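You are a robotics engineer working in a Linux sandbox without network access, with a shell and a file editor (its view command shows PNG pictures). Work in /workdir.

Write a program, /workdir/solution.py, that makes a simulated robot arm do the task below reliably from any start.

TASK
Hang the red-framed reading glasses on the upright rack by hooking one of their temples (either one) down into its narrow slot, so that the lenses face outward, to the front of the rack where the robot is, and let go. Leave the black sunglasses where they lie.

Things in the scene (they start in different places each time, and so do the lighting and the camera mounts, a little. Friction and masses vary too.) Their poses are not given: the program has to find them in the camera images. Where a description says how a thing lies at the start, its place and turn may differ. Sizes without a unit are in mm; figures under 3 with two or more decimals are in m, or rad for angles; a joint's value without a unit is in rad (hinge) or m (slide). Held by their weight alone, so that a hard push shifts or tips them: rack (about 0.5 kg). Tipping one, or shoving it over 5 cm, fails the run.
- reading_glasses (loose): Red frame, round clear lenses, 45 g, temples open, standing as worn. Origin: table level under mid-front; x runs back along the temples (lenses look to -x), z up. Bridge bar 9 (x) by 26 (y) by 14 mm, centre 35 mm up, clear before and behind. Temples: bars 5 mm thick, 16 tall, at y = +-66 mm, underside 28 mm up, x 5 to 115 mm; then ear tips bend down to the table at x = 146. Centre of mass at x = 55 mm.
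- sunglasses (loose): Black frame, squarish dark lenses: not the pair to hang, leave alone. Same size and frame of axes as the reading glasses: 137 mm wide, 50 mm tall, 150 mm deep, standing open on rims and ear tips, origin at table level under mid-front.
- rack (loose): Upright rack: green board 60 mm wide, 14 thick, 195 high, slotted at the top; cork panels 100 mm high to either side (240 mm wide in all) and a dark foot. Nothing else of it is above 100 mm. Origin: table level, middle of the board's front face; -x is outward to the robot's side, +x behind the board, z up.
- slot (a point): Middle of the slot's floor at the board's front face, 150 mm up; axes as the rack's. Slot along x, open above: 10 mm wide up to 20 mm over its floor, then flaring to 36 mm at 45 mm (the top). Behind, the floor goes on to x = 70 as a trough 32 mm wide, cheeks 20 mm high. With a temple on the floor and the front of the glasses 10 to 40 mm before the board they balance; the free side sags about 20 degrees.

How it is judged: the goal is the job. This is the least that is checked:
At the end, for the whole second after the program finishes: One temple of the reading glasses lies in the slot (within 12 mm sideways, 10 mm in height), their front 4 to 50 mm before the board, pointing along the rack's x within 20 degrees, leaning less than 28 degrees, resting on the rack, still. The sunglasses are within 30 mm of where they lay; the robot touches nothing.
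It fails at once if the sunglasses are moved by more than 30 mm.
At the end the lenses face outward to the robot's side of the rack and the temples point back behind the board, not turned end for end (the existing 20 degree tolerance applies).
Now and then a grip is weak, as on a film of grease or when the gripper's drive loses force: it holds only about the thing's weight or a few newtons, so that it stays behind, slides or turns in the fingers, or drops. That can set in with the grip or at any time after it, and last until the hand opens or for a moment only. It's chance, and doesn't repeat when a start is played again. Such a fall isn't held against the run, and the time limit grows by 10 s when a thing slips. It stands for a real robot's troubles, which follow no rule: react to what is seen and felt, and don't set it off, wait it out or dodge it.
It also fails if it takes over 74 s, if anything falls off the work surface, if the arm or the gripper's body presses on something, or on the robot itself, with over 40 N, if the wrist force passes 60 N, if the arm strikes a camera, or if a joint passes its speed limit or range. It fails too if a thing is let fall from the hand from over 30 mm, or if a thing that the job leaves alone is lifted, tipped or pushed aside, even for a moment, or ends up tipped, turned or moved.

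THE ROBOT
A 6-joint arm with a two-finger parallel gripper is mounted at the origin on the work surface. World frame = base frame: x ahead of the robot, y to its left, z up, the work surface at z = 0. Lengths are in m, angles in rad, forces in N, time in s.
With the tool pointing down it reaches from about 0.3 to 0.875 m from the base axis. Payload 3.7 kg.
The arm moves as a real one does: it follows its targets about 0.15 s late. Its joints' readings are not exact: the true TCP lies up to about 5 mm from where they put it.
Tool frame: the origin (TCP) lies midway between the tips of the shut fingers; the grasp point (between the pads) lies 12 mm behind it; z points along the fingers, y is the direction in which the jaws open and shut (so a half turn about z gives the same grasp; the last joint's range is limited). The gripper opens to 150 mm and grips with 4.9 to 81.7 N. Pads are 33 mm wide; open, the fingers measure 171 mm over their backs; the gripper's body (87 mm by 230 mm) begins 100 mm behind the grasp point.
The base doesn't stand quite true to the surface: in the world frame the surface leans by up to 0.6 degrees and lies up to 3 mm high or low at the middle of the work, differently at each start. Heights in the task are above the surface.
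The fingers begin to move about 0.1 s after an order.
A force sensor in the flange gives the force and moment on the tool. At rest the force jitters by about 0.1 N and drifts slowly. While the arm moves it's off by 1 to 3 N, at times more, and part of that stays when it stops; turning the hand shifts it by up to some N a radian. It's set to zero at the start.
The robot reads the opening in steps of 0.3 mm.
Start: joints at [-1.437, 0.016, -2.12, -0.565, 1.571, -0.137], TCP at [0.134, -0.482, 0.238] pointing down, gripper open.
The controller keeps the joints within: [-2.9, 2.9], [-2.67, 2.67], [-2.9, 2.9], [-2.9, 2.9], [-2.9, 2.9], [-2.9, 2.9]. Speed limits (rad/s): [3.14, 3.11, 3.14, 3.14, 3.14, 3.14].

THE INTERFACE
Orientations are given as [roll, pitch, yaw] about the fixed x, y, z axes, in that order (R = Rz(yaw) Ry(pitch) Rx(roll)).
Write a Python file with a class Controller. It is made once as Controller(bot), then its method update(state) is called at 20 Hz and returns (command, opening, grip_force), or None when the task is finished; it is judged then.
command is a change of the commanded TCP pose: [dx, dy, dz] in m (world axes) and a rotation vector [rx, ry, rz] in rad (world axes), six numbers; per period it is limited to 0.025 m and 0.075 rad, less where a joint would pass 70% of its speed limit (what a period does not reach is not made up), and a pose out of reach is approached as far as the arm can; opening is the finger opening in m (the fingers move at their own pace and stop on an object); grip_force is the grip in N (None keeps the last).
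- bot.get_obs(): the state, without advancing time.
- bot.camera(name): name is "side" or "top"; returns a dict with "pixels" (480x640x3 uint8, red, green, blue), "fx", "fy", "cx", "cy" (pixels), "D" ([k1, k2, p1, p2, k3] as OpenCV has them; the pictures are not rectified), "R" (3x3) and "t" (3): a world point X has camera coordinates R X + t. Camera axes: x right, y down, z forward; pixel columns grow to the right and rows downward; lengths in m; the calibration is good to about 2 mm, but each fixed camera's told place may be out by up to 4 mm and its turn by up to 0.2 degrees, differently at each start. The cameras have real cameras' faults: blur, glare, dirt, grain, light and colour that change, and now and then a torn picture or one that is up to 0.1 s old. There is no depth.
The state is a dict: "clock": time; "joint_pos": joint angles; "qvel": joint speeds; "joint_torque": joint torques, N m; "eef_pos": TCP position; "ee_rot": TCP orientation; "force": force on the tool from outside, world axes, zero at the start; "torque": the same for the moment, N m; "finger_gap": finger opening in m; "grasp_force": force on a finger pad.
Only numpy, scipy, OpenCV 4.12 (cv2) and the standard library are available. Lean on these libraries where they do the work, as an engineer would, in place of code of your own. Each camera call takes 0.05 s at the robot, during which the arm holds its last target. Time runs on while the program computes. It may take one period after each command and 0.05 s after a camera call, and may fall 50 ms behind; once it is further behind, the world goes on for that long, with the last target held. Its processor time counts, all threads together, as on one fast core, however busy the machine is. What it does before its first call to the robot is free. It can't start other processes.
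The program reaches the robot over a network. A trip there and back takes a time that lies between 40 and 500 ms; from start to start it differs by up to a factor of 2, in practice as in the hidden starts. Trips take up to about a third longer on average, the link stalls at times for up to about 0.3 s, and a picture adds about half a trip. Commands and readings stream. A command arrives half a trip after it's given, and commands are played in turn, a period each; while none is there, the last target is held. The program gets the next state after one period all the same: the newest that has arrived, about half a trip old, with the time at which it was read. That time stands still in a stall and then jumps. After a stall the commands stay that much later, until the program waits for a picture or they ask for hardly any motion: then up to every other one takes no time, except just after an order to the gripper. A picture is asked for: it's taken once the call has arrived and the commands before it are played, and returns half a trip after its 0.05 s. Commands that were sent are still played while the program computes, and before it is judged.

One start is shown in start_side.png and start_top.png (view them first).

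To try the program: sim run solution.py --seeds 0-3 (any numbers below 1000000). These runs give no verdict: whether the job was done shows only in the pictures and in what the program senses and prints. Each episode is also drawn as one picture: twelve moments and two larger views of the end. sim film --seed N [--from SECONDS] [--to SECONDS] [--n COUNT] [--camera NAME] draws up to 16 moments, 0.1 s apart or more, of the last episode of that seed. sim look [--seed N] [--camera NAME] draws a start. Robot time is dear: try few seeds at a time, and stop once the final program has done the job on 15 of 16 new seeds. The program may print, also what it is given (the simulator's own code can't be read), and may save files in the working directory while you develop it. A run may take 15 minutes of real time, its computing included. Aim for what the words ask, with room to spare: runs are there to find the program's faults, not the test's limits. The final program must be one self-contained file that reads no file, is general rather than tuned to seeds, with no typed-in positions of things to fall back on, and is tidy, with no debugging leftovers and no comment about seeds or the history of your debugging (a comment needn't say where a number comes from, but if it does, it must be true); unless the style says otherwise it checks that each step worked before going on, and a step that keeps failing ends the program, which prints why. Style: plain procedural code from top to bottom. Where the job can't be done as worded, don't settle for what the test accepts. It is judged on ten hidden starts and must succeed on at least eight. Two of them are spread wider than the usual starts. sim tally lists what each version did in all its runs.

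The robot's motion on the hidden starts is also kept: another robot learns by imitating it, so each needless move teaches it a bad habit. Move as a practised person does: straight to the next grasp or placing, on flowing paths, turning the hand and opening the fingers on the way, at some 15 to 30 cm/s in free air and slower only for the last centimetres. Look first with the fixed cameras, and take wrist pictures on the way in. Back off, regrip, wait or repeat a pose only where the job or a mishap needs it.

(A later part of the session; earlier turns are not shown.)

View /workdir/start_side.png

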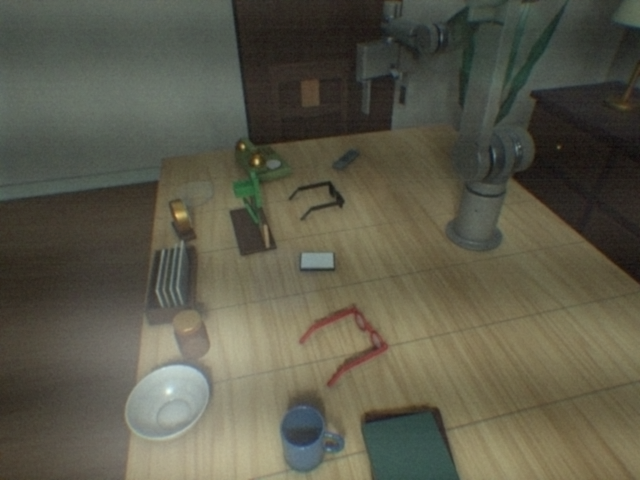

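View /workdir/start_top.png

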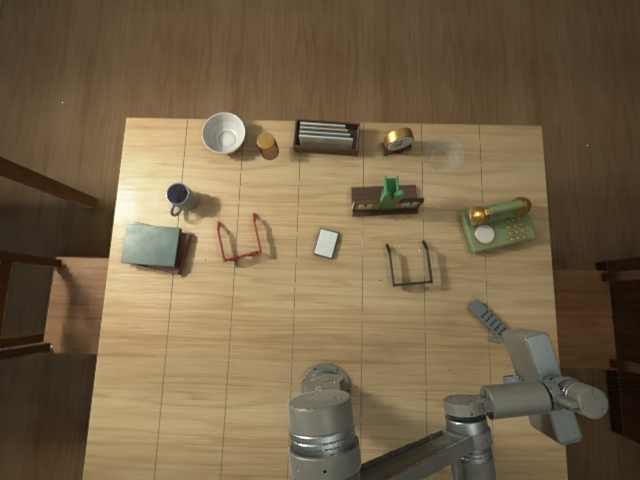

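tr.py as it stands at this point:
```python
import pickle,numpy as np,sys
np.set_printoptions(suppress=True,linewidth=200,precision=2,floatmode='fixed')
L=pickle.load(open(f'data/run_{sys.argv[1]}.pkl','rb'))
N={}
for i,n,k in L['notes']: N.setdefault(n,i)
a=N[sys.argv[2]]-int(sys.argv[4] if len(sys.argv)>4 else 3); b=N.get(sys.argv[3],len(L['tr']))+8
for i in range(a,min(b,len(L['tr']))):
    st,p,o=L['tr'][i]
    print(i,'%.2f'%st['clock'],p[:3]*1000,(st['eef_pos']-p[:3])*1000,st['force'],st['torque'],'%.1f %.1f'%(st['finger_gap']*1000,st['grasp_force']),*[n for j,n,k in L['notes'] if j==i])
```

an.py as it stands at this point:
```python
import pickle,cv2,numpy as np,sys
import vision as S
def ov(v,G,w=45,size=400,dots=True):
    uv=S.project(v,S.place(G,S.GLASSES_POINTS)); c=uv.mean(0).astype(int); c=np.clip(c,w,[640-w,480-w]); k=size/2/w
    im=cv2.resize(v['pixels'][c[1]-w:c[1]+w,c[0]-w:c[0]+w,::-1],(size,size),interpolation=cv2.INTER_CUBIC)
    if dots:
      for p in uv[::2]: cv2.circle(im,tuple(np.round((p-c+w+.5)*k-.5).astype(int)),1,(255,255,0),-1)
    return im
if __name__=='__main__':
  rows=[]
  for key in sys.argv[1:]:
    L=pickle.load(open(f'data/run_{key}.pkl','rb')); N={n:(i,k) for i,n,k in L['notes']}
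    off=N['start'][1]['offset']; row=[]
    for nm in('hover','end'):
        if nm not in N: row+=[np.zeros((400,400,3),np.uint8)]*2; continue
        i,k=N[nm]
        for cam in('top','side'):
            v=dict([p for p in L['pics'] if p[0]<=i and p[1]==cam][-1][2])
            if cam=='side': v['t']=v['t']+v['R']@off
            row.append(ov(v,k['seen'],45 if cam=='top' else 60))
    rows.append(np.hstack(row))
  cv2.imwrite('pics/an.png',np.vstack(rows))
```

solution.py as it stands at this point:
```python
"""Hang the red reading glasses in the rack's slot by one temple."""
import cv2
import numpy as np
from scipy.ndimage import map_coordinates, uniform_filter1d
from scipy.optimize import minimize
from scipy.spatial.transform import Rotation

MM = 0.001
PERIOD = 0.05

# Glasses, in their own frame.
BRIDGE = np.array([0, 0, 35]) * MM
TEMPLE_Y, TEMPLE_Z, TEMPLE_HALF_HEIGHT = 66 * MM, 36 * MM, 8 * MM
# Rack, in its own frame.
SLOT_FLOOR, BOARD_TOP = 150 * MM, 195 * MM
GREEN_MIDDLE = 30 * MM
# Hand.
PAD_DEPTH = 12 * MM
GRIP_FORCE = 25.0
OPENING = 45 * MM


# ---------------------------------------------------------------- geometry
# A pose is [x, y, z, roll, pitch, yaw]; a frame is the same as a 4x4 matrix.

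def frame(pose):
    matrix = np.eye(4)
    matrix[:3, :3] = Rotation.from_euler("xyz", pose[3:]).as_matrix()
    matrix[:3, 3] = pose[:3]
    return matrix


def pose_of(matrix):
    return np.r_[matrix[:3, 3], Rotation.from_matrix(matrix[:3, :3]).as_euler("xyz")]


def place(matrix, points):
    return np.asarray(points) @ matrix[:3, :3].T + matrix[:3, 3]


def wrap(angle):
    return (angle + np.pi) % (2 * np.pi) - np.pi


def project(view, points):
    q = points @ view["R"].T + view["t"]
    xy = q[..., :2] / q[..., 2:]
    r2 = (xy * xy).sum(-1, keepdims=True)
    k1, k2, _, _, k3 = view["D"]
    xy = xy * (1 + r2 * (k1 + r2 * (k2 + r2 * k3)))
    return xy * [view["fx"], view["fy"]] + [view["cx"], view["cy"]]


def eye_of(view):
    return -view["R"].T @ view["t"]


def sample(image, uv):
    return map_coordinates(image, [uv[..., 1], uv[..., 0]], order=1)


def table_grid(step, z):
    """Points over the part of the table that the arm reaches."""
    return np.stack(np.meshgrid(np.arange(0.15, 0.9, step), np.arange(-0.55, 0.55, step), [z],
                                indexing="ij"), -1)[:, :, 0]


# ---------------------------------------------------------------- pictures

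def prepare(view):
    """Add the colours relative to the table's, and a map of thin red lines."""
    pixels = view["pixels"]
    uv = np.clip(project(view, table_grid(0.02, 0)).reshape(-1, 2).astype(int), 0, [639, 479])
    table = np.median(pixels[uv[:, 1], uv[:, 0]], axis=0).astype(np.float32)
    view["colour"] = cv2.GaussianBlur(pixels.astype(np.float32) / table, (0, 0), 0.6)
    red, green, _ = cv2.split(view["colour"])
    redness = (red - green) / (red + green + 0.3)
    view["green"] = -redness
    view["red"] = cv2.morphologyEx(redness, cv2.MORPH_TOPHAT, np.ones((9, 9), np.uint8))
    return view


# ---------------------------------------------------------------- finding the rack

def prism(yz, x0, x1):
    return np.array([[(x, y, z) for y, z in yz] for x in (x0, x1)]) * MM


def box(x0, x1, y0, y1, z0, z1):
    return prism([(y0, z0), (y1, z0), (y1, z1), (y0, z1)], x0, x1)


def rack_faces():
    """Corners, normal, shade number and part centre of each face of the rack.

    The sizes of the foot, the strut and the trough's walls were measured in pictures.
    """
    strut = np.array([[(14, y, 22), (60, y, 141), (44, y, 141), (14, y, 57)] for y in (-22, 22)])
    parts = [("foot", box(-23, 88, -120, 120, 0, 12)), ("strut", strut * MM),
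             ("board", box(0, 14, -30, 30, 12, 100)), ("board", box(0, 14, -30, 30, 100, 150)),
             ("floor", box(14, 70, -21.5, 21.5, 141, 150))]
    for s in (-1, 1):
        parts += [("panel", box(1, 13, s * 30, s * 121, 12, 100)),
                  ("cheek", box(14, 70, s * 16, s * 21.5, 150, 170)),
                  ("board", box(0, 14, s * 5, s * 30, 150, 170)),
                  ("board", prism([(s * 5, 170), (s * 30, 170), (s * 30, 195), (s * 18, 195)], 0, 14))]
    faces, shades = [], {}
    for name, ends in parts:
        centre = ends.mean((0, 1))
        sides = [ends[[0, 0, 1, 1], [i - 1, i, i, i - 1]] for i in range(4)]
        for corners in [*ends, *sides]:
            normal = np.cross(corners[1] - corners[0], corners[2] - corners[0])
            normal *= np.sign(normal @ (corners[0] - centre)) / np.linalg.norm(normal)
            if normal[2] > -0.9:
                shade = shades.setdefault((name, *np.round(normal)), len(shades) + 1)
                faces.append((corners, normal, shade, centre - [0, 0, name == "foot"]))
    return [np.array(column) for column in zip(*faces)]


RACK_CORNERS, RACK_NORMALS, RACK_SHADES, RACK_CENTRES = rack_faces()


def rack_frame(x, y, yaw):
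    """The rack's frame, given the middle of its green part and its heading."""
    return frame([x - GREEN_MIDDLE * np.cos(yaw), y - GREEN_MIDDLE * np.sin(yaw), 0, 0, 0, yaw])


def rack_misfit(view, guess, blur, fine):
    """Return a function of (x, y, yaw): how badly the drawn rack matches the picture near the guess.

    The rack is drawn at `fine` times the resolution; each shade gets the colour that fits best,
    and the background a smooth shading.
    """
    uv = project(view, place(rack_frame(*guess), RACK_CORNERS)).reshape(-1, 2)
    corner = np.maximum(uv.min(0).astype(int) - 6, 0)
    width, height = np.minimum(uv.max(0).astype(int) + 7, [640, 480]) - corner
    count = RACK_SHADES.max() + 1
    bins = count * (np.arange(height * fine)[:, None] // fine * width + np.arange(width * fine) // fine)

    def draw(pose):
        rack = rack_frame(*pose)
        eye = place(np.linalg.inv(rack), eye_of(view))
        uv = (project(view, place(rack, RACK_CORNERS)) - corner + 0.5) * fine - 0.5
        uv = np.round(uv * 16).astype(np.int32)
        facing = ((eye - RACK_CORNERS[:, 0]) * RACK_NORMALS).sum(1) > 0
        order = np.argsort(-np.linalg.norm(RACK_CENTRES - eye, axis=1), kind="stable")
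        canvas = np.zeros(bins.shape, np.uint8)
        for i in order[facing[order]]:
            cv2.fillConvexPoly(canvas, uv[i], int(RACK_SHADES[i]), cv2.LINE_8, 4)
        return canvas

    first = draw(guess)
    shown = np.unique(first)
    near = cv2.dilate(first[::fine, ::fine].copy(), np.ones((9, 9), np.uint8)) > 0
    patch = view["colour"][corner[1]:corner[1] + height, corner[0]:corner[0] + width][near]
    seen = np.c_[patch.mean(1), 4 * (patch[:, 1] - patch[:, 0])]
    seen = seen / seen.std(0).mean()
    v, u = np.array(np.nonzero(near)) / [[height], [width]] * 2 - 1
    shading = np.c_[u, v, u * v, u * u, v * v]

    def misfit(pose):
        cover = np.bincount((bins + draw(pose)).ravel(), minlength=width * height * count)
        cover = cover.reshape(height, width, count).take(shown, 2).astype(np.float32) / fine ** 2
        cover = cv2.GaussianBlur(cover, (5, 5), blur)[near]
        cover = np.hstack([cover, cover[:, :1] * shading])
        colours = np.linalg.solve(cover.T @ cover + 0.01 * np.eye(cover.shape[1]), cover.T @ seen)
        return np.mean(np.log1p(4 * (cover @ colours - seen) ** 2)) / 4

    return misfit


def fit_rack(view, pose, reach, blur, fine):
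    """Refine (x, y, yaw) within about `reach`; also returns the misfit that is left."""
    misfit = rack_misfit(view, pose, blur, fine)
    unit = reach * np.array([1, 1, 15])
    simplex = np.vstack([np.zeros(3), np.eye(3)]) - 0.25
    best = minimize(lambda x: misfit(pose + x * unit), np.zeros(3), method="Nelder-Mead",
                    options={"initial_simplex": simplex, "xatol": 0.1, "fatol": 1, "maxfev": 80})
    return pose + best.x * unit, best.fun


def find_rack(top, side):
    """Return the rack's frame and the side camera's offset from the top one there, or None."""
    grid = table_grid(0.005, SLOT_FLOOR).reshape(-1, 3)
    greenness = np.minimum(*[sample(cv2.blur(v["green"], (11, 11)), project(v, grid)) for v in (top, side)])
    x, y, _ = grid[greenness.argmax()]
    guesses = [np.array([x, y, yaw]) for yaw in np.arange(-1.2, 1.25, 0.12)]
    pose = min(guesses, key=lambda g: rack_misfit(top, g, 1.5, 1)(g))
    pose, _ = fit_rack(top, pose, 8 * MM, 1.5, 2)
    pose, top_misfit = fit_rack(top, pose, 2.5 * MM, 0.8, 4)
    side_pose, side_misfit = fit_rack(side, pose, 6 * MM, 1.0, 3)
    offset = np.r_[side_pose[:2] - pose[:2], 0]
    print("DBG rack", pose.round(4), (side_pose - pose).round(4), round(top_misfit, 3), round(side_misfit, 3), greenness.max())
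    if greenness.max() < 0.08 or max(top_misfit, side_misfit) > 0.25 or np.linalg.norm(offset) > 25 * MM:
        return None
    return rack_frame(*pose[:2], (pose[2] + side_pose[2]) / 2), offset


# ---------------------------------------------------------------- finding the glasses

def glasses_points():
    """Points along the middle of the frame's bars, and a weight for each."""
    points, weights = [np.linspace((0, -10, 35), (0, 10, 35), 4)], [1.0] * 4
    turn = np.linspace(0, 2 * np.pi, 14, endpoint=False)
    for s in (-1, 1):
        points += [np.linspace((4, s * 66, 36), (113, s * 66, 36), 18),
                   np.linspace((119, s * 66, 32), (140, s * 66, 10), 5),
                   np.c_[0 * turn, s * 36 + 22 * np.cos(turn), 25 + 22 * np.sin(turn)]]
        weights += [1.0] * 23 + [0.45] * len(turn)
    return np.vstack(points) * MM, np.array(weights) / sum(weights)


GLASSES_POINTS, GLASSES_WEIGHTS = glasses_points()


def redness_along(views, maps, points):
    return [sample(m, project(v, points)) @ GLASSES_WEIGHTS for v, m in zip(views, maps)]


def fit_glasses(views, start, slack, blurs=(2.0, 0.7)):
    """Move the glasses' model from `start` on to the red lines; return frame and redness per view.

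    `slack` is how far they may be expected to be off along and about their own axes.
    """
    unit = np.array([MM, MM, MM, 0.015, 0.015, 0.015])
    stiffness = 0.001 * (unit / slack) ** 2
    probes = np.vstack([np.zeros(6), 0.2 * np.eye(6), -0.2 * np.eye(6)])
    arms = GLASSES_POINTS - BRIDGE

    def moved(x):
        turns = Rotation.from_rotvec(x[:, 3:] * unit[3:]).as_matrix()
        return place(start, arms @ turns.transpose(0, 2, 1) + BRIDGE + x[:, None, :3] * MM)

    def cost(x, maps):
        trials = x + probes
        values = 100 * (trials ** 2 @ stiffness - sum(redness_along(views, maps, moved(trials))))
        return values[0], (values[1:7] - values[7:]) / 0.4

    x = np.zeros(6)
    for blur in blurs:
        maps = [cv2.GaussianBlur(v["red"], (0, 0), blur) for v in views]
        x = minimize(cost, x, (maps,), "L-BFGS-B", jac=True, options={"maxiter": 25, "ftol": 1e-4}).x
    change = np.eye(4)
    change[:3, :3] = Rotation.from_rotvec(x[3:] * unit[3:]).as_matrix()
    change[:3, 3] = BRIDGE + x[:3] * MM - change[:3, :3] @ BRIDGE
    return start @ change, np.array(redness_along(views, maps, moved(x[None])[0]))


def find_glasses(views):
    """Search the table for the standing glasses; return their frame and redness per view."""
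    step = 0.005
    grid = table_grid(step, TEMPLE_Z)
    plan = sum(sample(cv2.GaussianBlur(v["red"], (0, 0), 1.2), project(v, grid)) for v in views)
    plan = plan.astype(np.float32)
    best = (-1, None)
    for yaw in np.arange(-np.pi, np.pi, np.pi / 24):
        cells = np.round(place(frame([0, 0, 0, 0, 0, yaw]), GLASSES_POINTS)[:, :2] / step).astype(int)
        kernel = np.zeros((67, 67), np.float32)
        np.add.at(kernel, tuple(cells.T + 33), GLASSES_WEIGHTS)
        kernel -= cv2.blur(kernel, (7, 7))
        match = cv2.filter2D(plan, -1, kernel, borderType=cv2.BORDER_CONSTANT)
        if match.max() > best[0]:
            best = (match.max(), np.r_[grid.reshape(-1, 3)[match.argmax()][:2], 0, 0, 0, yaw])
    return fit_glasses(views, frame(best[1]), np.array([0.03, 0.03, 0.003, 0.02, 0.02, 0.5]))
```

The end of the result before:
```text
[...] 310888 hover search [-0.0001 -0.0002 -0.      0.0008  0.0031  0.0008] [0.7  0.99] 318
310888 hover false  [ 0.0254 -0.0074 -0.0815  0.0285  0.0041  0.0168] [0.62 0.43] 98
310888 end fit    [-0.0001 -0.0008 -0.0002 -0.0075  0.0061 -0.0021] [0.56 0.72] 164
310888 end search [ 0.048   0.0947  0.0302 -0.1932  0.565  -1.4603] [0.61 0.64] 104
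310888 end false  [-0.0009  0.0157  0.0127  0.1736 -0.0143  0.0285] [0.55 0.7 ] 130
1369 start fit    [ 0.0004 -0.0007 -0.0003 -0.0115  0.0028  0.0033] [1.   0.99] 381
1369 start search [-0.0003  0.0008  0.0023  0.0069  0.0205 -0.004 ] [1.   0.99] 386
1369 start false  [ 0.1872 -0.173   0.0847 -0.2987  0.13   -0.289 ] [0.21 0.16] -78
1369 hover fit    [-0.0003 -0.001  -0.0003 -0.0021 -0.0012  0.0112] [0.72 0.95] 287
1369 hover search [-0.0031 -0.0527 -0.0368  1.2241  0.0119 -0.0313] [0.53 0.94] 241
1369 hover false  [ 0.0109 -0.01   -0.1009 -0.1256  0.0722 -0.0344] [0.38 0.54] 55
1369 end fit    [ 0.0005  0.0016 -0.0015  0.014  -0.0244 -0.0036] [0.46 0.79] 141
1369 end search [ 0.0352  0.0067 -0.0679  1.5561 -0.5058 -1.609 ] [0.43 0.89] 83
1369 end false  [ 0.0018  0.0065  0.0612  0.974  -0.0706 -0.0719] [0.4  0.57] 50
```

```bash
cd /workdir; cat > motion.py <<'E'


# ---------------------------------------------------------------- moving
# Steps that take time are generators that yield one command per period.

class Mishap(Exception):
    """A step did not work."""


def step(arm, pose):
    turn = Rotation.from_euler("xyz", pose[3:]) * Rotation.from_euler("xyz", arm.pose[3:]).inv()
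    command = np.r_[pose[:3] - arm.pose[:3], turn.as_rotvec()]
    arm.pose = pose
    yield command, arm.opening, GRIP_FORCE


def glide(arm, legs, watch=None, blend=7):
    """Pass through the (pose, speed) legs without stopping, corners rounded over `blend` periods.

    If `watch` names a trouble on the way, the arm brakes and the trouble is raised.
    """
    poses, times = [arm.pose], [0.0]
    for pose, speed in legs:
        change = pose - poses[-1]
        times.append(times[-1] + max(np.linalg.norm(change[:3]) / speed, np.linalg.norm(change[3:]) / TURN_SPEED, 0.01))
        poses.append(pose)
    clock = np.arange(-blend, times[-1] / PERIOD + blend + 1) * PERIOD
    path = np.stack([np.interp(clock, times, column) for column in np.transpose(poses)], 1)
    path = uniform_filter1d(uniform_filter1d(path, blend, 0, mode="nearest"), 3, 0, mode="nearest")
    for pose in path:
        change = pose - arm.pose
        trouble = watch and watch(arm)
        if trouble:
            for share in (0.7, 0.4, 0.15):
                yield from step(arm, arm.pose + share * change)
            raise Mishap(trouble)
        if np.abs(change).max() > 1e-6:
            yield from step(arm, pose)


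def wait(arm, seconds, until=None):
    """Hold still for at most `seconds`; returns whether the condition came true."""
    for _ in range(round(seconds / PERIOD)):
        if until and until(arm.state):
            return True
        yield from step(arm, arm.pose)
    return False


def hand_pose(matrix, near):
    """The pose for a frame of the hand, its angles on the same turn as those of `near`."""
    pose = pose_of(matrix)
    pose[3:] = near[3:] + wrap(pose[3:] - near[3:])
    return pose


def raised(pose, height):
    return pose + [0, 0, height, 0, 0, 0]


def backed_off(pose, distance):
    return pose - np.r_[distance * frame(pose)[:3, 2], 0, 0, 0]


def last_joint(pose):
    """About the angle of the last joint, for a hand that points down."""
    return np.arctan2(pose[1], pose[0]) - np.arcsin(SHOULDER_OFFSET / np.hypot(*pose[:2])) - pose[5]


def rack_clearance(rack, points):
    """The least distance of the points from the rack's panels, board and trough."""
    local = place(np.linalg.inv(rack), points)[..., None, :]
    outside = np.maximum(RACK_BOUNDS[:, 0] - local, local - RACK_BOUNDS[:, 1])
    return np.linalg.norm(np.maximum(outside, 0), axis=-1).min()


def sweep_clearance(rack, poses, points):
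    """The least distance from the rack of points that the hand takes through the poses."""
    path = np.vstack([np.linspace(a, b, 16) for a, b in zip(poses, poses[1:])])
    turns = Rotation.from_euler("xyz", path[:, 3:]).as_matrix()
    return rack_clearance(rack, points @ turns.transpose(0, 2, 1) + path[:, None, :3])


def travel(arm, rack, goal):
    """Legs that take the empty hand to the goal, around the robot's base and over the rack."""
    middle = (arm.pose + goal) / 2
    bearing = np.mean([np.arctan2(pose[1], pose[0]) for pose in (arm.pose, goal)])
    if np.hypot(*middle[:2]) < 0.37:
        middle[:2] = 0.37 * np.cos(bearing), 0.37 * np.sin(bearing)
    poses = [arm.pose, middle, goal]
    if sweep_clearance(rack, poses, HAND_POINTS) < 25 * MM:
        poses = [raised(pose, max(0, BOARD_TOP + 40 * MM - pose[2])) for pose in poses] + [goal]
    return [(pose, FAST) for pose in poses]


# ---------------------------------------------------------------- the job

def look(arm):
    top, side = arm.bot.camera("top"), arm.bot.camera("side")
    side["t"] = side["t"] + side["R"] @ arm.side_offset
    return prepare(top), prepare(side)


def plainly_seen(views, glasses):
    shares = share_on_red(views, glasses)
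    note("shares", shares=shares, covered=red_covered(views, glasses))
    return shares.min() > 0.25 and shares.sum() > 1.0


def survey(arm, finder):
    """With the arm out of the way, find the rack and the glasses."""
    for _ in range(3):
        top, side = views = look(arm)
        found = find_rack(top, side)
        if found:
            rack, offset = found
            arm.side_offset = arm.side_offset + offset
            side["t"] = side["t"] + side["R"] @ offset
            glasses = finder(views)
            note("start", rack=rack, glasses=glasses, offset=arm.side_offset, g=pose_of(glasses), r=pose_of(rack))
            if plainly_seen(views, glasses):
                return rack, glasses
        yield from wait(arm, 0.1)
    raise Mishap("the glasses cannot be found" if found else "the rack cannot be found")


def hung(rack, temple, lift, sag):
    """The glasses' frame with a temple (+1 or -1) `lift` over the slot's floor, the free side sagging."""
    pivot = frame([-FRONT_GAP, 0, SLOT_FLOOR + TEMPLE_HALF_HEIGHT + lift, temple * sag, 0, 0])
    return rack @ pivot @ frame([0, -temple * TEMPLE_Y, -TEMPLE_Z, 0, 0, 0])


def hangs_well(rack, glasses):
    local = np.linalg.inv(rack) @ glasses
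    front = -place(local, BRIDGE)[0]
    temples = place(local, [[front, s * TEMPLE_Y, TEMPLE_Z] for s in (-1, 1)])
    in_slot = (np.abs(temples[:, 1:] - [0, SLOT_FLOOR + TEMPLE_HALF_HEIGHT]) < 8 * MM).all(1).any()
    note("hangs", front=front, temples=temples.ravel(), ang=np.degrees(np.arccos([local[0, 0], local[2, 2]])))
    return in_slot and 8 * MM < front < 45 * MM and local[0, 0] > np.cos(0.3) and local[2, 2] > np.cos(0.47)


def grip_trouble(arm):
    gap = arm.state["finger_gap"]
    if gap < BRIDGE_THICKNESS - 3 * MM:
        return "the glasses slipped out"
    if gap > BRIDGE_THICKNESS + 3 * MM:
        return "the glasses turned in the fingers"


def pick(arm, rack, glasses):
    """Take the glasses by the bridge; returns the hand's frame in theirs."""
    options = []
    for jaws in (-np.pi / 2, np.pi / 2):
        hand = frame([0, 0, BRIDGE[2] - PAD_DEPTH - 3 * MM, np.pi, 0, jaws])
        grasp = hand_pose(glasses @ hand, arm.pose)
        grasp[5] += last_joint(grasp) - wrap(last_joint(grasp))
        end = hand_pose(hung(rack, 1, 0, 0) @ hand, grasp)
        strain = max(abs(last_joint(grasp)), abs(wrap(last_joint(end))), 2.65)
        options.append((100 * strain + abs(grasp[5] - arm.pose[5]), grasp, hand))
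    _, grasp, hand = min(options, key=lambda option: option[0])
    arm.opening = OPENING
    legs = travel(arm, rack, backed_off(grasp, 0.09))
    yield from glide(arm, legs + [(backed_off(grasp, 0.025), 0.2), (grasp, 0.09)])
    arm.opening = 0.0
    note("close")
    yield from wait(arm, 2.5, lambda s: s["finger_gap"] < 2 * MM or (s["grasp_force"] > GRIP_FORCE / 2 and not grip_trouble(arm)))
    note("closed")
    if grip_trouble(arm):
        raise Mishap("the fingers missed the bridge")
    return hand


def carry(arm, rack, temple, hand):
    """Bring the temple over the slot on the shortest arc that clears the rack."""
    hover = hand_pose(hung(rack, temple, HOVER, 0) @ hand, arm.pose)
    hover[5] += last_joint(hover) - wrap(last_joint(hover))
    up, high = raised(arm.pose, 0.045), raised(hover, 0.04)
    points = place(np.linalg.inv(hand), GLASSES_POINTS)
    for share in np.linspace(0.8, 0, 9):
        knee = up + share * (high - up)
        knee[2] = max(high[2], up[2])
        if sweep_clearance(rack, [up, knee, high], points) > 22 * MM:
            break
    note("carry", share=share)
    yield from glide(arm, [(up, 0.16), (knee, FAST), (high, 0.22), (hover, 0.13)], grip_trouble)
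    yield from wait(arm, 0.15)


def sight(arm, hand):
    """See where the glasses are in the hand; this also takes out the arm's and cameras' errors."""
    expected = frame(arm.pose) @ np.linalg.inv(hand)
    for _ in range(2):
        views = look(arm)
        seen = fit_glasses(views, expected, np.array([0.008, 0.01, 0.008, 0.03, 0.03, 0.03]))
        note("hover", expected=expected, seen=seen, error=pose_of(np.linalg.inv(expected) @ seen))
        yield from wait(arm, PERIOD)
        if grip_trouble(arm):
            raise Mishap(grip_trouble(arm))
        if plainly_seen(views, seen):
            return np.linalg.inv(seen) @ frame(arm.pose)
    raise Mishap("the glasses are not seen in the hand")


def lower(arm, rack, temple, hand):
    """Lower the temple to the slot's floor, and let the free side down part of the way."""
    force = arm.state["force"]

    def trouble(arm):
        return "the temple caught on the rack" if np.linalg.norm(arm.state["force"] - force) > 8 else grip_trouble(arm)

    stages = [(40 * MM, 0, 0.06), (8 * MM, 0, 0.06), (0.5 * MM, SAG, 0.04)]
    legs = [(hand_pose(hung(rack, temple, lift, sag) @ hand, arm.pose), speed) for lift, sag, speed in stages]
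    note("lower", temple=temple)
    yield from glide(arm, legs, trouble, blend=5)
    note("down")
    yield from wait(arm, 0.15)


def let_go(arm):
    arm.opening = 35 * MM
    note("open")
    opened = yield from wait(arm, 2.5, lambda s: s["finger_gap"] > 18 * MM)
    if not opened:
        raise Mishap("the fingers do not open")
    yield from glide(arm, [(backed_off(arm.pose, 0.07), 0.18)])


def job(arm):
    lookout = arm.pose
    try:
        rack, glasses = yield from survey(arm, find_glasses)
        for _ in range(ATTEMPTS):
            try:
                temple = 1 if place(np.linalg.inv(rack), glasses[:3, 3])[1] < 0 else -1
                hand = yield from pick(arm, rack, glasses)
                yield from carry(arm, rack, temple, hand)
                hand = yield from sight(arm, hand)
                yield from lower(arm, rack, temple, hand)
                yield from let_go(arm)
                views = look(arm)
                expected = hung(rack, temple, 0, 0.32)
                glasses = fit_glasses(views, expected, np.array([0.01, 0.01, 0.01, 0.1, 0.1, 0.1]))
                note("end", expected=expected, seen=glasses)
                if plainly_seen(views, glasses) and hangs_well(rack, glasses):
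                    print("The glasses hang in the slot.")
                    return
                raise Mishap("the glasses do not hang in the slot")
            except Mishap as mishap:
                print(f"Mishap: {mishap}.")
                note("mishap")
            yield from wait(arm, 0.7)
            look(arm)
            if arm.state["finger_gap"] > 3 * MM and arm.opening == 0:
                return
            yield from glide(arm, travel(arm, rack, lookout))
            rack, glasses = yield from survey(arm, search_glasses)
            if hangs_well(rack, glasses):
                print("The glasses hang in the slot.")
                return
            if glasses[2, 2] < 0.85:
                raise Mishap("the glasses lie so that the bridge cannot be taken")
        raise Mishap("too many failed attempts")
    except Mishap as mishap:
        print(f"Giving up: {mishap}.")


class Controller:
    def __init__(self, bot):
        state = bot.get_obs()
        self.arm = SimpleNamespace(bot=bot, state=state, pose=np.r_[state["eef_pos"], state["ee_rot"]],
                                   opening=state["finger_gap"], side_offset=np.zeros(3))
        self.job = job(self.arm)

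    def update(self, state):
        self.arm.state = state
        return next(self.job, None)
E
python3 - <<'E'
s=open('vision.py').read()
s=s.replace('''GRIP_FORCE = 25.0
OPENING = 45 * MM
''','''GRIP_FORCE = 20.0
OPENING = 45 * MM
SHOULDER_OFFSET = 68 * MM
HAND_POINTS = np.array([(x, y, z) for x, y, z in np.ndindex(3, 9, 2)]) * [43.5, 28.75, 80] - [43.5, 115, 192]
HAND_POINTS = np.vstack([HAND_POINTS, [(x, y, z) for x in (-17, 17) for y in (-33, 33) for z in (0, -30, -60, -90)]]) * MM
FAST, TURN_SPEED = 0.28, 1.1
FRONT_GAP, HOVER, SAG = 25 * MM, 55 * MM, 0.14
ATTEMPTS = 4
BRIDGE_THICKNESS = 9 * MM
RACK_BOUNDS = np.array([[(0, -122, 0), (14, 122, 100)], [(0, -30, 0), (14, 30, 195)], [(14, -22, 0), (70, 22, 170)]]) * MM
''')
open('vision.py','w').write(s)
E
cat vision.py motion.py hook.py > dev.py; sim run dev.py --seeds 3-8
```

```text
seed 3: ran (23.28 s, 0.5 s of it while the program computed)
  peaks (forces smoothed over 0.04 s; joint_speed as a share of its limit): {'wrist_N': 3.58, 'joint_speed': 0.27}
  printed:
    0.0 start gap 150.0 f 0.0 {'offset': [-0.0002, 0.0028, 0.0], 'g': [0.4338, -0.2217, -0.0002, 0.0009, 0.0014, 0.0641], 'r': [0.6373, 0.0313, 0.0, 0.0, 0.0, -0.0369]}
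    0.0 shares gap 150.0 f 0.0 {'shares': [1.0, 1.0], 'covered': 374.84649658203125}
    3.6 close gap 45.0 f 0.0 {}
    4.33 closed gap 8.9 f 20.0 {}
    4.33 carry gap 8.9 f 20.0 {'share': 0.7}
    Mishap: the glasses slipped out.
    5.42 mishap gap 0.6 f 0.0 {}
    9.28 start gap 0.3 f 0.0 {'offset': [-0.0, 0.0033, 0.0], 'g': [0.4358, -0.2202, 0.0003, 0.003, 0.0103, 0.0537], 'r': [0.6373, 0.0313, 0.0, 0.0, 0.0, -0.0371]}
    9.28 shares gap 0.3 f 0.0 {'shares': [1.0, 1.0], 'covered': 371.7575988769531}
    9.28 hangs gap 0.3 f 0.0 {'front': 0.1917, 'temples': [0.0052, -0.3072, 0.0341, -0.0068, -0.1758, 0.0345], 'ang': [5.2374, 0.6151]}
    13.33 close gap 45.0 f 0.0 {}
    14.04 closed gap 8.9 f 20.0 {}
    14.04 carry gap 8.9 f 20.0 {'share': 0.7}
    16.47 hover gap 8.9 f 20.0 {'error': [0.0018, 0.0003, -0.0009, -0.0, 0.001, -0.0083]}
    17.75 shares gap 8.9 f 20.0 {'shares': [0.8067, 0.9681], 'covered': 359.26708984375}
    17.75 lower gap 8.9 f 20.0 {'temple': 1}
    19.24 down gap 8.9 f 20.0 {}
    19.39 open gap 8.9 f 20.0 {}
    20.72 end gap 35.1 f 0.0 {}
    20.72 shares gap 35.1 f 0.0 {'shares': [0.5, 0.7604], 'covered': 159.1147003173828}
    20.72 hangs gap 35.1 f 0.0 {'front': 0.0239, 'temples': [-0.0007, -0.1232, 0.1139, 0.0007, 0.0007, 0.1594], 'ang': [0.6729, 20.1501]}
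    The glasses hang in the slot.
    LOG 258304
seed 4: ran (15.24 s, 0.11 s of it while the program computed)
  peaks (forces smoothed over 0.04 s; joint_speed as a share of its limit): {'wrist_N': 6.07, 'joint_speed': 0.3}
  printed:
    0.0 start gap 150.0 f 0.0 {'offset': [0.0052, 0.0058, 0.0], 'g': [0.492, 0.318, 0.0026, 0.0005, -0.0001, -0.3348], 'r': [0.6595, 0.0702, 0.0, 0.0, 0.0, -0.0392]}
    0.0 shares gap 150.0 f 0.0 {'shares': [1.0, 0.9928], 'covered': 511.3926086425781}
    5.22 close gap 45.0 f 0.0 {}
    6.11 closed gap 8.9 f 20.0 {}
    6.11 carry gap 8.9 f 20.0 {'share': 0.7}
    8.41 hover gap 8.9 f 20.0 {'error': [-0.0009, -0.0, 0.0002, -0.0011, 0.003, -0.004]}
    9.53 shares gap 8.9 f 20.0 {'shares': [0.4681, 0.9609], 'covered': 363.9447021484375}
    9.53 lower gap 8.9 f 20.0 {'temple': -1}
    11.13 down gap 8.9 f 20.0 {}
    11.27 open gap 8.9 f 20.0 {}
    12.62 end gap 35.1 f 0.0 {}
    12.62 shares gap 35.1 f 0.0 {'shares': [0.5447, 0.6486], 'covered': 232.35220336914062}
    12.62 hangs gap 35.1 f 0.0 {'front': 0.024, 'temples': [-0.0004, 0.0009, 0.159, 0.0004, 0.1235, 0.1101], 'ang': [0.6388, 21.7531]}
    The glasses hang in the slot.
    LOG 221699
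seed 5: ran (15.31 s, 0.18 s of it while the program computed)
  peaks (forces smoothed over 0.04 s; joint_speed as a share of its limit): {'wrist_N': 6.73, 'joint_speed': 0.3}
  printed:
    0.0 start gap 150.0 f 0.0 {'offset': [0.0011, 0.006, 0.0], 'g': [0.3802, -0.1969, -0.0005, 0.0042, 0.003, -0.1749], 'r': [0.6459, 0.1105, 0.0, 0.0, 0.0, -0.0366]}
    0.0 shares gap 150.0 f 0.0 {'shares': [1.0, 0.9928], 'covered': 355.5115966796875}
    3.94 close gap 45.0 f 0.0 {}
    4.79 closed gap 8.9 f 20.0 {}
    4.79 carry gap 8.9 f 20.0 {'share': 0.8}
    7.53 hover gap 8.9 f 8.4 {'error': [0.0018, -0.0015, 0.0014, 0.0064, -0.0004, -0.0071]}
    9.07 shares gap 8.9 f 8.4 {'shares': [0.6949, 0.984], 'covered': 352.981689453125}
    9.07 lower gap 8.9 f 8.4 {'temple': 1}
    10.6 down gap 8.9 f 8.4 {}
    10.78 open gap 8.9 f 8.4 {}
    12.18 end gap 35.1 f 0.0 {}
    12.18 shares gap 35.1 f 0.0 {'shares': [0.4696, 0.7764], 'covered': 192.59559631347656}
    12.18 hangs gap 35.1 f 0.0 {'front': 0.0233, 'temples': [-0.0, -0.1223, 0.1132, 0.0, -0.0004, 0.1636], 'ang': [0.7321, 22.4671]}
    The glasses hang in the slot.
    LOG 177628
seed 6: ran (17.62 s, 0.17 s of it while the program computed)
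  peaks (forces smoothed over 0.04 s; joint_speed as a share of its limit): {'wrist_N': 6.3, 'joint_speed': 0.28}
  printed:
    0.0 start gap 150.0 f 0.0 {'offset': [-0.0007, -0.0012, 0.0], 'g': [0.3765, 0.3264, -0.0012, -0.0006, 0.0037, -0.1049], 'r': [0.5499, -0.1812, 0.0, 0.0, 0.0, -0.2458]}
    0.0 shares gap 150.0 f 0.0 {'shares': [1.0, 0.9856], 'covered': 474.2681884765625}
    5.7 close gap 45.0 f 0.0 {}
    6.57 closed gap 8.9 f 20.0 {}
    6.57 carry gap 8.9 f 20.0 {'share': 0.8}
    9.65 hover gap 8.9 f 20.0 {'error': [0.0021, -0.004, 0.0028, -0.0047, -0.0024, -0.0027]}
    11.18 shares gap 8.9 f 20.0 {'shares': [0.8283, 0.984], 'covered': 312.7348937988281}
    11.18 lower gap 8.9 f 20.0 {'temple': -1}
    12.72 down gap 8.9 f 20.0 {}
    12.87 open gap 8.9 f 20.0 {}
    14.48 end gap 35.1 f 0.0 {}
    14.48 shares gap 35.1 f 0.0 {'shares': [0.4681, 0.8083], 'covered': 150.82350158691406}
    14.48 hangs gap 35.1 f 0.0 {'front': 0.0245, 'temples': [-0.0002, 0.0011, 0.1566, 0.0002, 0.124, 0.1084], 'ang': [0.9124, 21.4442]}
    The glasses hang in the slot.
    LOG 10808
seed 7: ran (15.04 s, 0.18 s of it while the program computed)
  peaks (forces smoothed over 0.04 s; joint_speed as a share of its limit): {'wrist_N': 7.08, 'joint_speed': 0.34}
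  printed:
    0.0 start gap 150.0 f 0.0 {'offset': [0.0024, -0.0012, 0.0], 'g': [0.4107, -0.1251, -0.0012, 0.0016, 0.0033, -0.2184], 'r': [0.6698, 0.0362, 0.0, 0.0, 0.0, -0.126]}
    0.0 shares gap 150.0 f 0.0 {'shares': [1.0, 1.0], 'covered': 355.4989929199219}
    4.05 close gap 45.0 f 0.0 {}
    5.0 closed gap 8.9 f 20.0 {}
    5.0 carry gap 8.9 f 20.0 {'share': 0.8}
    7.35 hover gap 8.9 f 20.0 {'error': [0.0024, -0.0001, 0.0002, 0.0029, 0.0004, 0.0003]}
    8.78 shares gap 8.9 f 20.0 {'shares': [0.734, 0.9537], 'covered': 341.4736022949219}
    8.78 lower gap 8.9 f 20.0 {'temple': 1}
    10.29 down gap 8.9 f 20.0 {}
    10.44 open gap 8.9 f 20.0 {}
    11.82 end gap 35.1 f 0.0 {}
    11.82 shares gap 35.1 f 0.0 {'shares': [0.4768, 0.7604], 'covered': 165.34109497070312}
    11.82 hangs gap 35.1 f 0.0 {'front': 0.0236, 'temples': [0.0003, -0.1225, 0.1101, -0.0003, -0.0003, 0.1602], 'ang': [0.2773, 22.2961]}
    The glasses hang in the slot.
    LOG 201670
seed 8: ran (15.5 s, 0.12 s of it while the program computed)
  peaks (forces smoothed over 0.04 s; joint_speed as a share of its limit): {'wrist_N': 6.52, 'joint_speed': 0.25}
  printed:
    0.0 start gap 150.0 f 0.0 {'offset': [-0.0014, -0.0018, 0.0], 'g': [0.3809, 0.3174, 0.0008, 0.0, -0.0008, 0.2276], 'r': [0.6245, -0.0807, 0.0, 0.0, 0.0, -0.1612]}
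    0.0 shares gap 150.0 f 0.0 {'shares': [1.0, 1.0], 'covered': 469.28289794921875}
    5.25 close gap 45.0 f 0.0 {}
    6.04 closed gap 8.9 f 20.0 {}
    6.04 carry gap 8.9 f 20.0 {'share': 0.8}
    8.87 hover gap 8.9 f 20.0 {'error': [0.0031, -0.0008, 0.0004, -0.0022, -0.0009, -0.0068]}
    9.94 shares gap 8.9 f 20.0 {'shares': [0.6701, 0.9681], 'covered': 333.87908935546875}
    9.94 lower gap 8.9 f 20.0 {'temple': -1}
    11.43 down gap 8.9 f 20.0 {}
    11.62 open gap 8.9 f 20.0 {}
    13.05 end gap 35.1 f 0.0 {}
    13.05 shares gap 35.1 f 0.0 {'shares': [0.4681, 0.7125], 'covered': 162.7967987060547}
    13.05 hangs gap 35.1 f 0.0 {'front': 0.0233, 'temples': [-0.0005, 0.0004, 0.1579, 0.0005, 0.124, 0.1115], 'ang': [0.7496, 20.5598]}
    The glasses hang in the slot.
    LOG 111739
seed 3 drawn, picture: /workdir/pics/film_17_3.png
seed 4 drawn, picture: /workdir/pics/film_17_4.png
seed 5 drawn, picture: /workdir/pics/film_17_5.png
seed 6 drawn, picture: /workdir/pics/film_17_6.png
seed 7 drawn, picture: /workdir/pics/film_17_7.png
seed 8 drawn, picture: /workdir/pics/film_17_8.png
6 run
```

```bash
cd /workdir; python3 tr.py 258304 closed mishap | cut -c1-140; python3 tr.py 177628 closed hover | awk 'NR%3==0' | cut -c1-140; cat > tq.py <<'E'
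import pickle,numpy as np,sys
np.set_printoptions(suppress=True,linewidth=200,precision=2,floatmode='fixed')
for k in sys.argv[1:]:
    L=pickle.load(open(f'data/run_{k}.pkl','rb')); N={n:(i,k) for i,n,k in L['notes']}
    if 'lower' not in N or 'end' not in N: continue
    a=N['lower'][0]+2; T=np.array([s['torque'] for s,_,_ in L['tr'][a:N['end'][0]]]); F=np.array([s['force'] for s,_,_ in L['tr'][a:N['end'][0]]])
    print(k,N['lower'][1]['temple'],'Mx',(T[:,0]-T[:3,0].mean())[12::2]); print('      Fz',(F[:,2]-F[:3,2].mean())[12::2])
E
python3 tq.py 258304 221699 177628 10808 201670 111739; python3 an.py 258304 221699 177628 10808
```

View /workdir/pics/an.png

```text
64 4.19 [ 433.86 -221.74   19.76] [ 0.59 -0.27  1.41] [ 0.10 -0.11 -0.18] [-0.00  0.01  0.00] 28.6 0.0
65 4.23 [ 433.86 -221.74   19.76] [ 0.59 -0.27  1.34] [ 0.03 -0.38  0.17] [-0.00  0.00  0.00] 21.6 0.0
66 4.28 [ 433.86 -221.74   19.76] [ 0.54 -0.30  1.25] [-0.65 -0.58 -0.14] [-0.08  0.08  0.00] 12.9 0.0
67 4.33 [ 433.86 -221.74   20.14] [ 0.53 -0.39  0.84] [-0.61 -0.08  1.52] [ 0.05 -0.00  0.02] 8.9 20.0 closed carry
68 4.44 [ 433.86 -221.74   21.28] [ 0.54 -0.55 -0.32] [-0.19  0.57  3.05] [0.26 0.00 0.02] 8.9 20.0
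69 4.49 [ 433.86 -221.74   23.57] [ 0.55 -0.60 -2.60] [-0.23  0.78  4.07] [0.30 0.01 0.02] 8.9 20.0
70 4.52 [ 433.86 -221.74   26.99] [ 0.49 -0.63 -6.07] [-0.39 -0.57  0.67] [-0.06 -0.09 -0.03] 8.9 15.0
71 4.57 [ 433.86 -221.74   31.57] [  0.40  -0.64 -10.77] [-0.18 -0.01  0.59] [ 0.02 -0.03  0.01] 8.9 4.3
72 4.62 [ 433.99 -221.60   37.31] [  0.19  -0.78 -16.65] [-0.06 -0.47  0.29] [ 0.01 -0.04  0.00] 8.9 3.6
73 4.69 [ 434.56 -220.99   44.31] [ -0.46  -1.42 -23.77] [ 0.02 -0.06  0.44] [-0.01 -0.02 -0.00] 8.9 3.5
74 4.74 [ 435.92 -219.54   52.25] [ -1.83  -2.88 -31.74] [ 0.02 -0.32  0.42] [-0.01 -0.03 -0.01] 8.9 3.5
75 4.81 [ 438.27 -217.03   60.82] [ -4.19  -5.39 -40.31] [ 0.06 -0.27  0.47] [ 0.01 -0.00 -0.01] 8.9 3.5
76 4.86 [ 441.61 -213.47   69.63] [ -7.58  -8.92 -49.12] [ 0.09 -0.30  0.07] [-0.02 -0.05 -0.01] 8.9 3.5
77 4.91 [ 445.93 -208.85   78.67] [-12.14 -13.38 -58.10] [-0.41 -0.01 -0.40] [-0.01 -0.02 -0.01] 8.9 3.5
78 4.93 [ 451.24 -203.18   87.96] [-17.53 -18.99 -67.27] [-0.23 -0.39 -0.45] [-0.02  0.01 -0.01] 8.9 3.5
79 4.98 [ 457.42 -196.58   97.45] [-23.81 -25.51 -76.42] [-0.19 -0.22 -0.77] [-0.01 -0.05 -0.00] 8.9 3.5
80 5.03 [ 464.13 -189.41  107.07] [-30.88 -32.44 -85.38] [ 0.41 -0.44 -1.43] [-0.02 -0.02  0.00] 8.9 3.5
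81 5.10 [ 471.05 -182.02  116.74] [-38.49 -39.35 -92.75] [ 0.26 -0.85 -1.48] [-0.01  0.03  0.00] 8.9 3.5
82 5.15 [ 477.97 -174.64  126.41] [-45.57 -46.62 -99.04] [ 0.22 -0.39 -1.79] [0.02 0.03 0.00] 8.9 3.5
83 5.19 [ 484.89 -167.25  136.08] [ -52.38  -54.08 -104.82] [ 0.27 -0.21 -1.07] [0.01 0.01 0.00] 8.9 3.5
84 5.24 [ 491.81 -159.86  145.75] [ -58.98  -61.54 -108.75] [ 0.33 -1.18 -0.87] [-0.03  0.01  0.01] 8.9 3.5
85 5.29 [ 496.66 -154.69  152.52] [ -63.06  -66.23 -108.77] [ 0.06 -1.36 -1.76] [-0.09  0.06  0.01] 5.9 3.3
86 5.33 [ 499.42 -151.73  156.39] [ -64.61  -68.17 -106.29] [ 0.15 -0.74 -0.93] [-0.05  0.04  0.01] 3.1 0.0
87 5.37 [ 500.46 -150.62  157.84] [ -64.21  -68.02 -102.28] [ 0.42 -0.92 -0.36] [-0.05  0.05  0.00] 1.5 0.0
88 5.42 [ 500.46 -150.62  157.84] [-61.27 -65.30 -93.66] [-0.31 -0.83 -0.48] [-0.05  0.04  0.00] 0.6 0.0 mishap
89 5.47 [ 500.46 -150.62  157.84] [-57.38 -61.53 -84.69] [-0.61 -0.68 -1.08] [-0.05  0.05 -0.00] 0.3 0.0
90 5.52 [ 500.46 -150.62  157.84] [-52.57 -56.72 -75.48] [-0.48 -0.67 -1.04] [-0.04  0.04  0.00] 0.3 0.0
91 5.57 [ 500.46 -150.62  157.84] [-46.95 -50.98 -66.07] [ 0.46 -0.87 -0.34] [-0.03  0.03  0.00] 0.3 0.0
92 5.62 [ 500.46 -150.62  157.84] [-40.66 -44.54 -56.50] [ 0.22 -0.75 -0.77] [-0.02  0.02  0.01] 0.3 0.0
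93 5.65 [ 500.46 -150.62  157.84] [-36.25 -39.95 -50.07] [ 0.53 -0.45  0.14] [-0.01  0.02  0.00] 0.3 0.0
94 5.70 [ 500.46 -150.62  157.84] [-29.43 -32.85 -40.37] [-0.43  0.31  0.10] [-0.01  0.01  0.00] 0.3 0.0
95 5.75 [ 500.46 -150.62  157.84] [-22.51 -25.58 -30.66] [ 0.63 -0.10  0.03] [0.00 0.00 0.01] 0.3 0.0
68 4.76 [ 380.26 -197.00   19.49] [ 0.46 -0.68  1.45] [2.29 0.04 0.39] [-0.01 -0.14 -0.03] 12.9 0.0
71 4.89 [ 380.26 -197.00   23.30] [ 0.55 -0.71 -2.41] [0.91 0.86 4.94] [ 0.27  0.18 -0.03] 8.9 20.0
74 5.13 [ 380.40 -196.85   37.00] [  0.44  -0.89 -16.12] [0.35 0.80 6.84] [ 0.29  0.26 -0.03] 8.9 20.0
77 5.28 [ 385.53 -191.63   59.17] [ -4.81  -6.02 -38.53] [ 2.47 -0.19  1.05] [-0.02 -0.18 -0.04] 8.9 8.5
80 5.42 [ 401.07 -175.82   82.23] [-20.44 -21.77 -61.79] [ 2.67 -0.14  1.17] [-0.03 -0.18 -0.03] 8.9 8.4
83 5.59 [ 424.78 -151.67  104.80] [-45.23 -45.13 -84.36] [ 2.53 -0.19 -0.87] [-0.03 -0.12 -0.05] 8.9 8.4
86 5.74 [ 449.64 -126.37  127.30] [-71.02 -69.73 -99.02] [ 2.00  0.49 -1.08] [-0.00 -0.09 -0.04] 8.9 8.4
89 5.89 [ 474.49 -101.07  149.80] [ -93.73  -93.61 -103.63] [ 1.29 -0.69 -0.73] [-0.05 -0.03 -0.03] 8.9 8.4
92 6.08 [499.34 -75.77 172.30] [-104.17 -106.00  -97.71] [ 1.31 -1.27  0.02] [-0.08 -0.02 -0.04] 8.9 8.4
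95 6.14 [524.20 -50.47 194.79] [-120.27 -122.82 -109.93] [ 1.46 -0.02 -0.75] [-0.06 -0.03 -0.04] 8.9 8.4
98 6.36 [548.99 -25.23 216.54] [-110.56 -113.38  -99.03] [ 2.16 -0.16 -0.84] [-0.02 -0.08 -0.04] 8.9 8.4
101 6.47 [573.26  -0.52 231.41] [-116.91 -119.79  -97.70] [ 2.01 -0.86 -1.22] [-0.02 -0.06 -0.04] 8.9 8.4
104 6.58 [596.22  22.85 236.29] [-120.56 -123.46  -85.13] [ 1.82 -0.40 -0.58] [-0.04 -0.06 -0.04] 8.9 8.4
107 6.83 [612.12  39.03 230.41] [-95.09 -97.43 -41.64] [ 1.71 -0.62 -1.57] [-0.02 -0.03 -0.03] 8.9 8.4
110 6.99 [618.17  45.19 216.35] [-74.63 -77.14  -3.27] [ 2.22  1.36 -0.53] [ 0.06 -0.09 -0.03] 8.9 8.4
113 7.11 [618.46  45.49 202.77] [-61.17 -63.47  21.21] [ 0.38 -0.59 -0.63] [-0.05 -0.00 -0.03] 8.9 8.4
116 7.23 [618.46  45.49 197.30] [-45.21 -46.59  34.90] [ 0.98 -0.48 -0.25] [-0.01 -0.01 -0.03] 8.9 8.4
119 7.38 [618.46  45.49 197.00] [-22.56 -24.35  40.32] [ 2.23 -0.47  0.27] [ 0.02 -0.08 -0.04] 8.9 8.4
122 9.07 [618.44  45.51 196.80] [ 0.09 -0.57  0.92] [ 1.30  0.10 -0.18] [ 0.02 -0.05 -0.02] 8.9 8.4 shares lower
125 9.18 [618.07  45.86 193.24] [ 0.46 -0.92  4.49] [ 1.35  0.08 -0.24] [ 0.02 -0.06 -0.03] 8.9 8.4
128 9.28 [617.28  46.62 185.12] [ 1.25 -1.67 12.61] [ 1.37  0.13 -0.28] [ 0.01 -0.06 -0.02] 8.9 8.4
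258304 1 Mx [-0.01 -0.01 -0.00  0.00 -0.01 -0.01 -0.00 -0.01 -0.03 -0.09 -0.11 -0.15 -0.17 -0.17 -0.18 -0.15 -0.16 -0.16 -0.16 -0.16 -0.16 -0.16 -0.17]
      Fz [ 0.15  0.48 -0.17 -0.71 -0.46  0.03 -0.28 -0.43  0.47  0.15 -0.04 -0.66  0.12  0.26  0.29  0.53  0.51  0.40  0.60  0.32  0.34  0.56 -0.49]
221699 -1 Mx [-0.00 -0.00 -0.00  0.00  0.00 -0.01  0.04 -0.00  0.06  0.08  0.11  0.05 -0.20 -0.14  0.10  0.19  0.17  0.18  0.17  0.17  0.17  0.18  0.17  0.16]
      Fz [ 0.14 -0.19 -0.17 -0.26  0.01 -0.73 -0.32 -0.31  0.64  0.15  0.08  0.79  3.55  4.29  4.62  0.23  0.38  0.64  0.46  0.66 -0.02  0.44 -0.59 -0.61]
177628 1 Mx [ 0.01 -0.01 -0.01 -0.00  0.01 -0.01 -0.01  0.02 -0.01  0.02 -0.05 -0.09 -0.17 -0.20 -0.23 -0.23 -0.29 -0.22 -0.21 -0.21 -0.21 -0.22 -0.22 -0.22 -0.22]
      Fz [ 0.23  0.33  0.00  0.59 -0.17 -0.45  0.22 -0.14  0.04 -0.34  0.35  0.28  0.21  0.25  0.16  0.35  0.11  0.67  0.91  0.92  0.77  1.00  0.82  0.89  0.38]
10808 -1 Mx [-0.01 -0.02 -0.01 -0.01 -0.01 -0.01 -0.01 -0.01 -0.03 -0.02 -0.03 -0.00  0.03  0.08  0.11  0.12  0.12  0.08  0.09  0.08  0.09  0.09  0.08  0.08  0.08  0.09]
      Fz [ 0.57  0.29 -0.01 -0.26  0.14  0.30  0.32 -0.51 -0.12 -0.00  0.14 -0.13 -1.37 -0.80 -1.02 -1.23 -0.90 -0.71 -0.42 -0.51 -0.41 -0.76 -0.58 -0.49 -0.56 -1.37]
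201670 1 Mx [-0.00  0.00 -0.01  0.01  0.00  0.01  0.00  0.01  0.02  0.02 -0.02 -0.10 -0.14 -0.17 -0.12 -0.16 -0.15 -0.16 -0.17 -0.17 -0.17 -0.17 -0.17 -0.16 -0.16]
      Fz [ 0.15  0.76  0.64 -0.09 -0.06  0.38  0.00 -0.17  0.09 -0.28  0.04  0.81  0.04 -0.09  1.31  0.12  0.51  0.74  0.47  0.50  0.50  0.50  0.57  0.68  0.39]
111739 -1 Mx [-0.00 -0.01 -0.00 -0.00  0.00 -0.00 -0.00 -0.00  0.02 -0.00  0.04  0.11  0.16  0.00  0.03  0.14  0.16  0.16  0.16  0.16  0.16  0.16  0.17  0.16]
      Fz [ 0.66  0.72  0.25 -0.17  0.44  0.36 -0.10 -0.76 -0.65 -0.02  0.35  0.91  0.61  4.47  4.77  1.62  1.15  1.36  1.45  1.44  1.33  1.66  0.56 -0.02]
```

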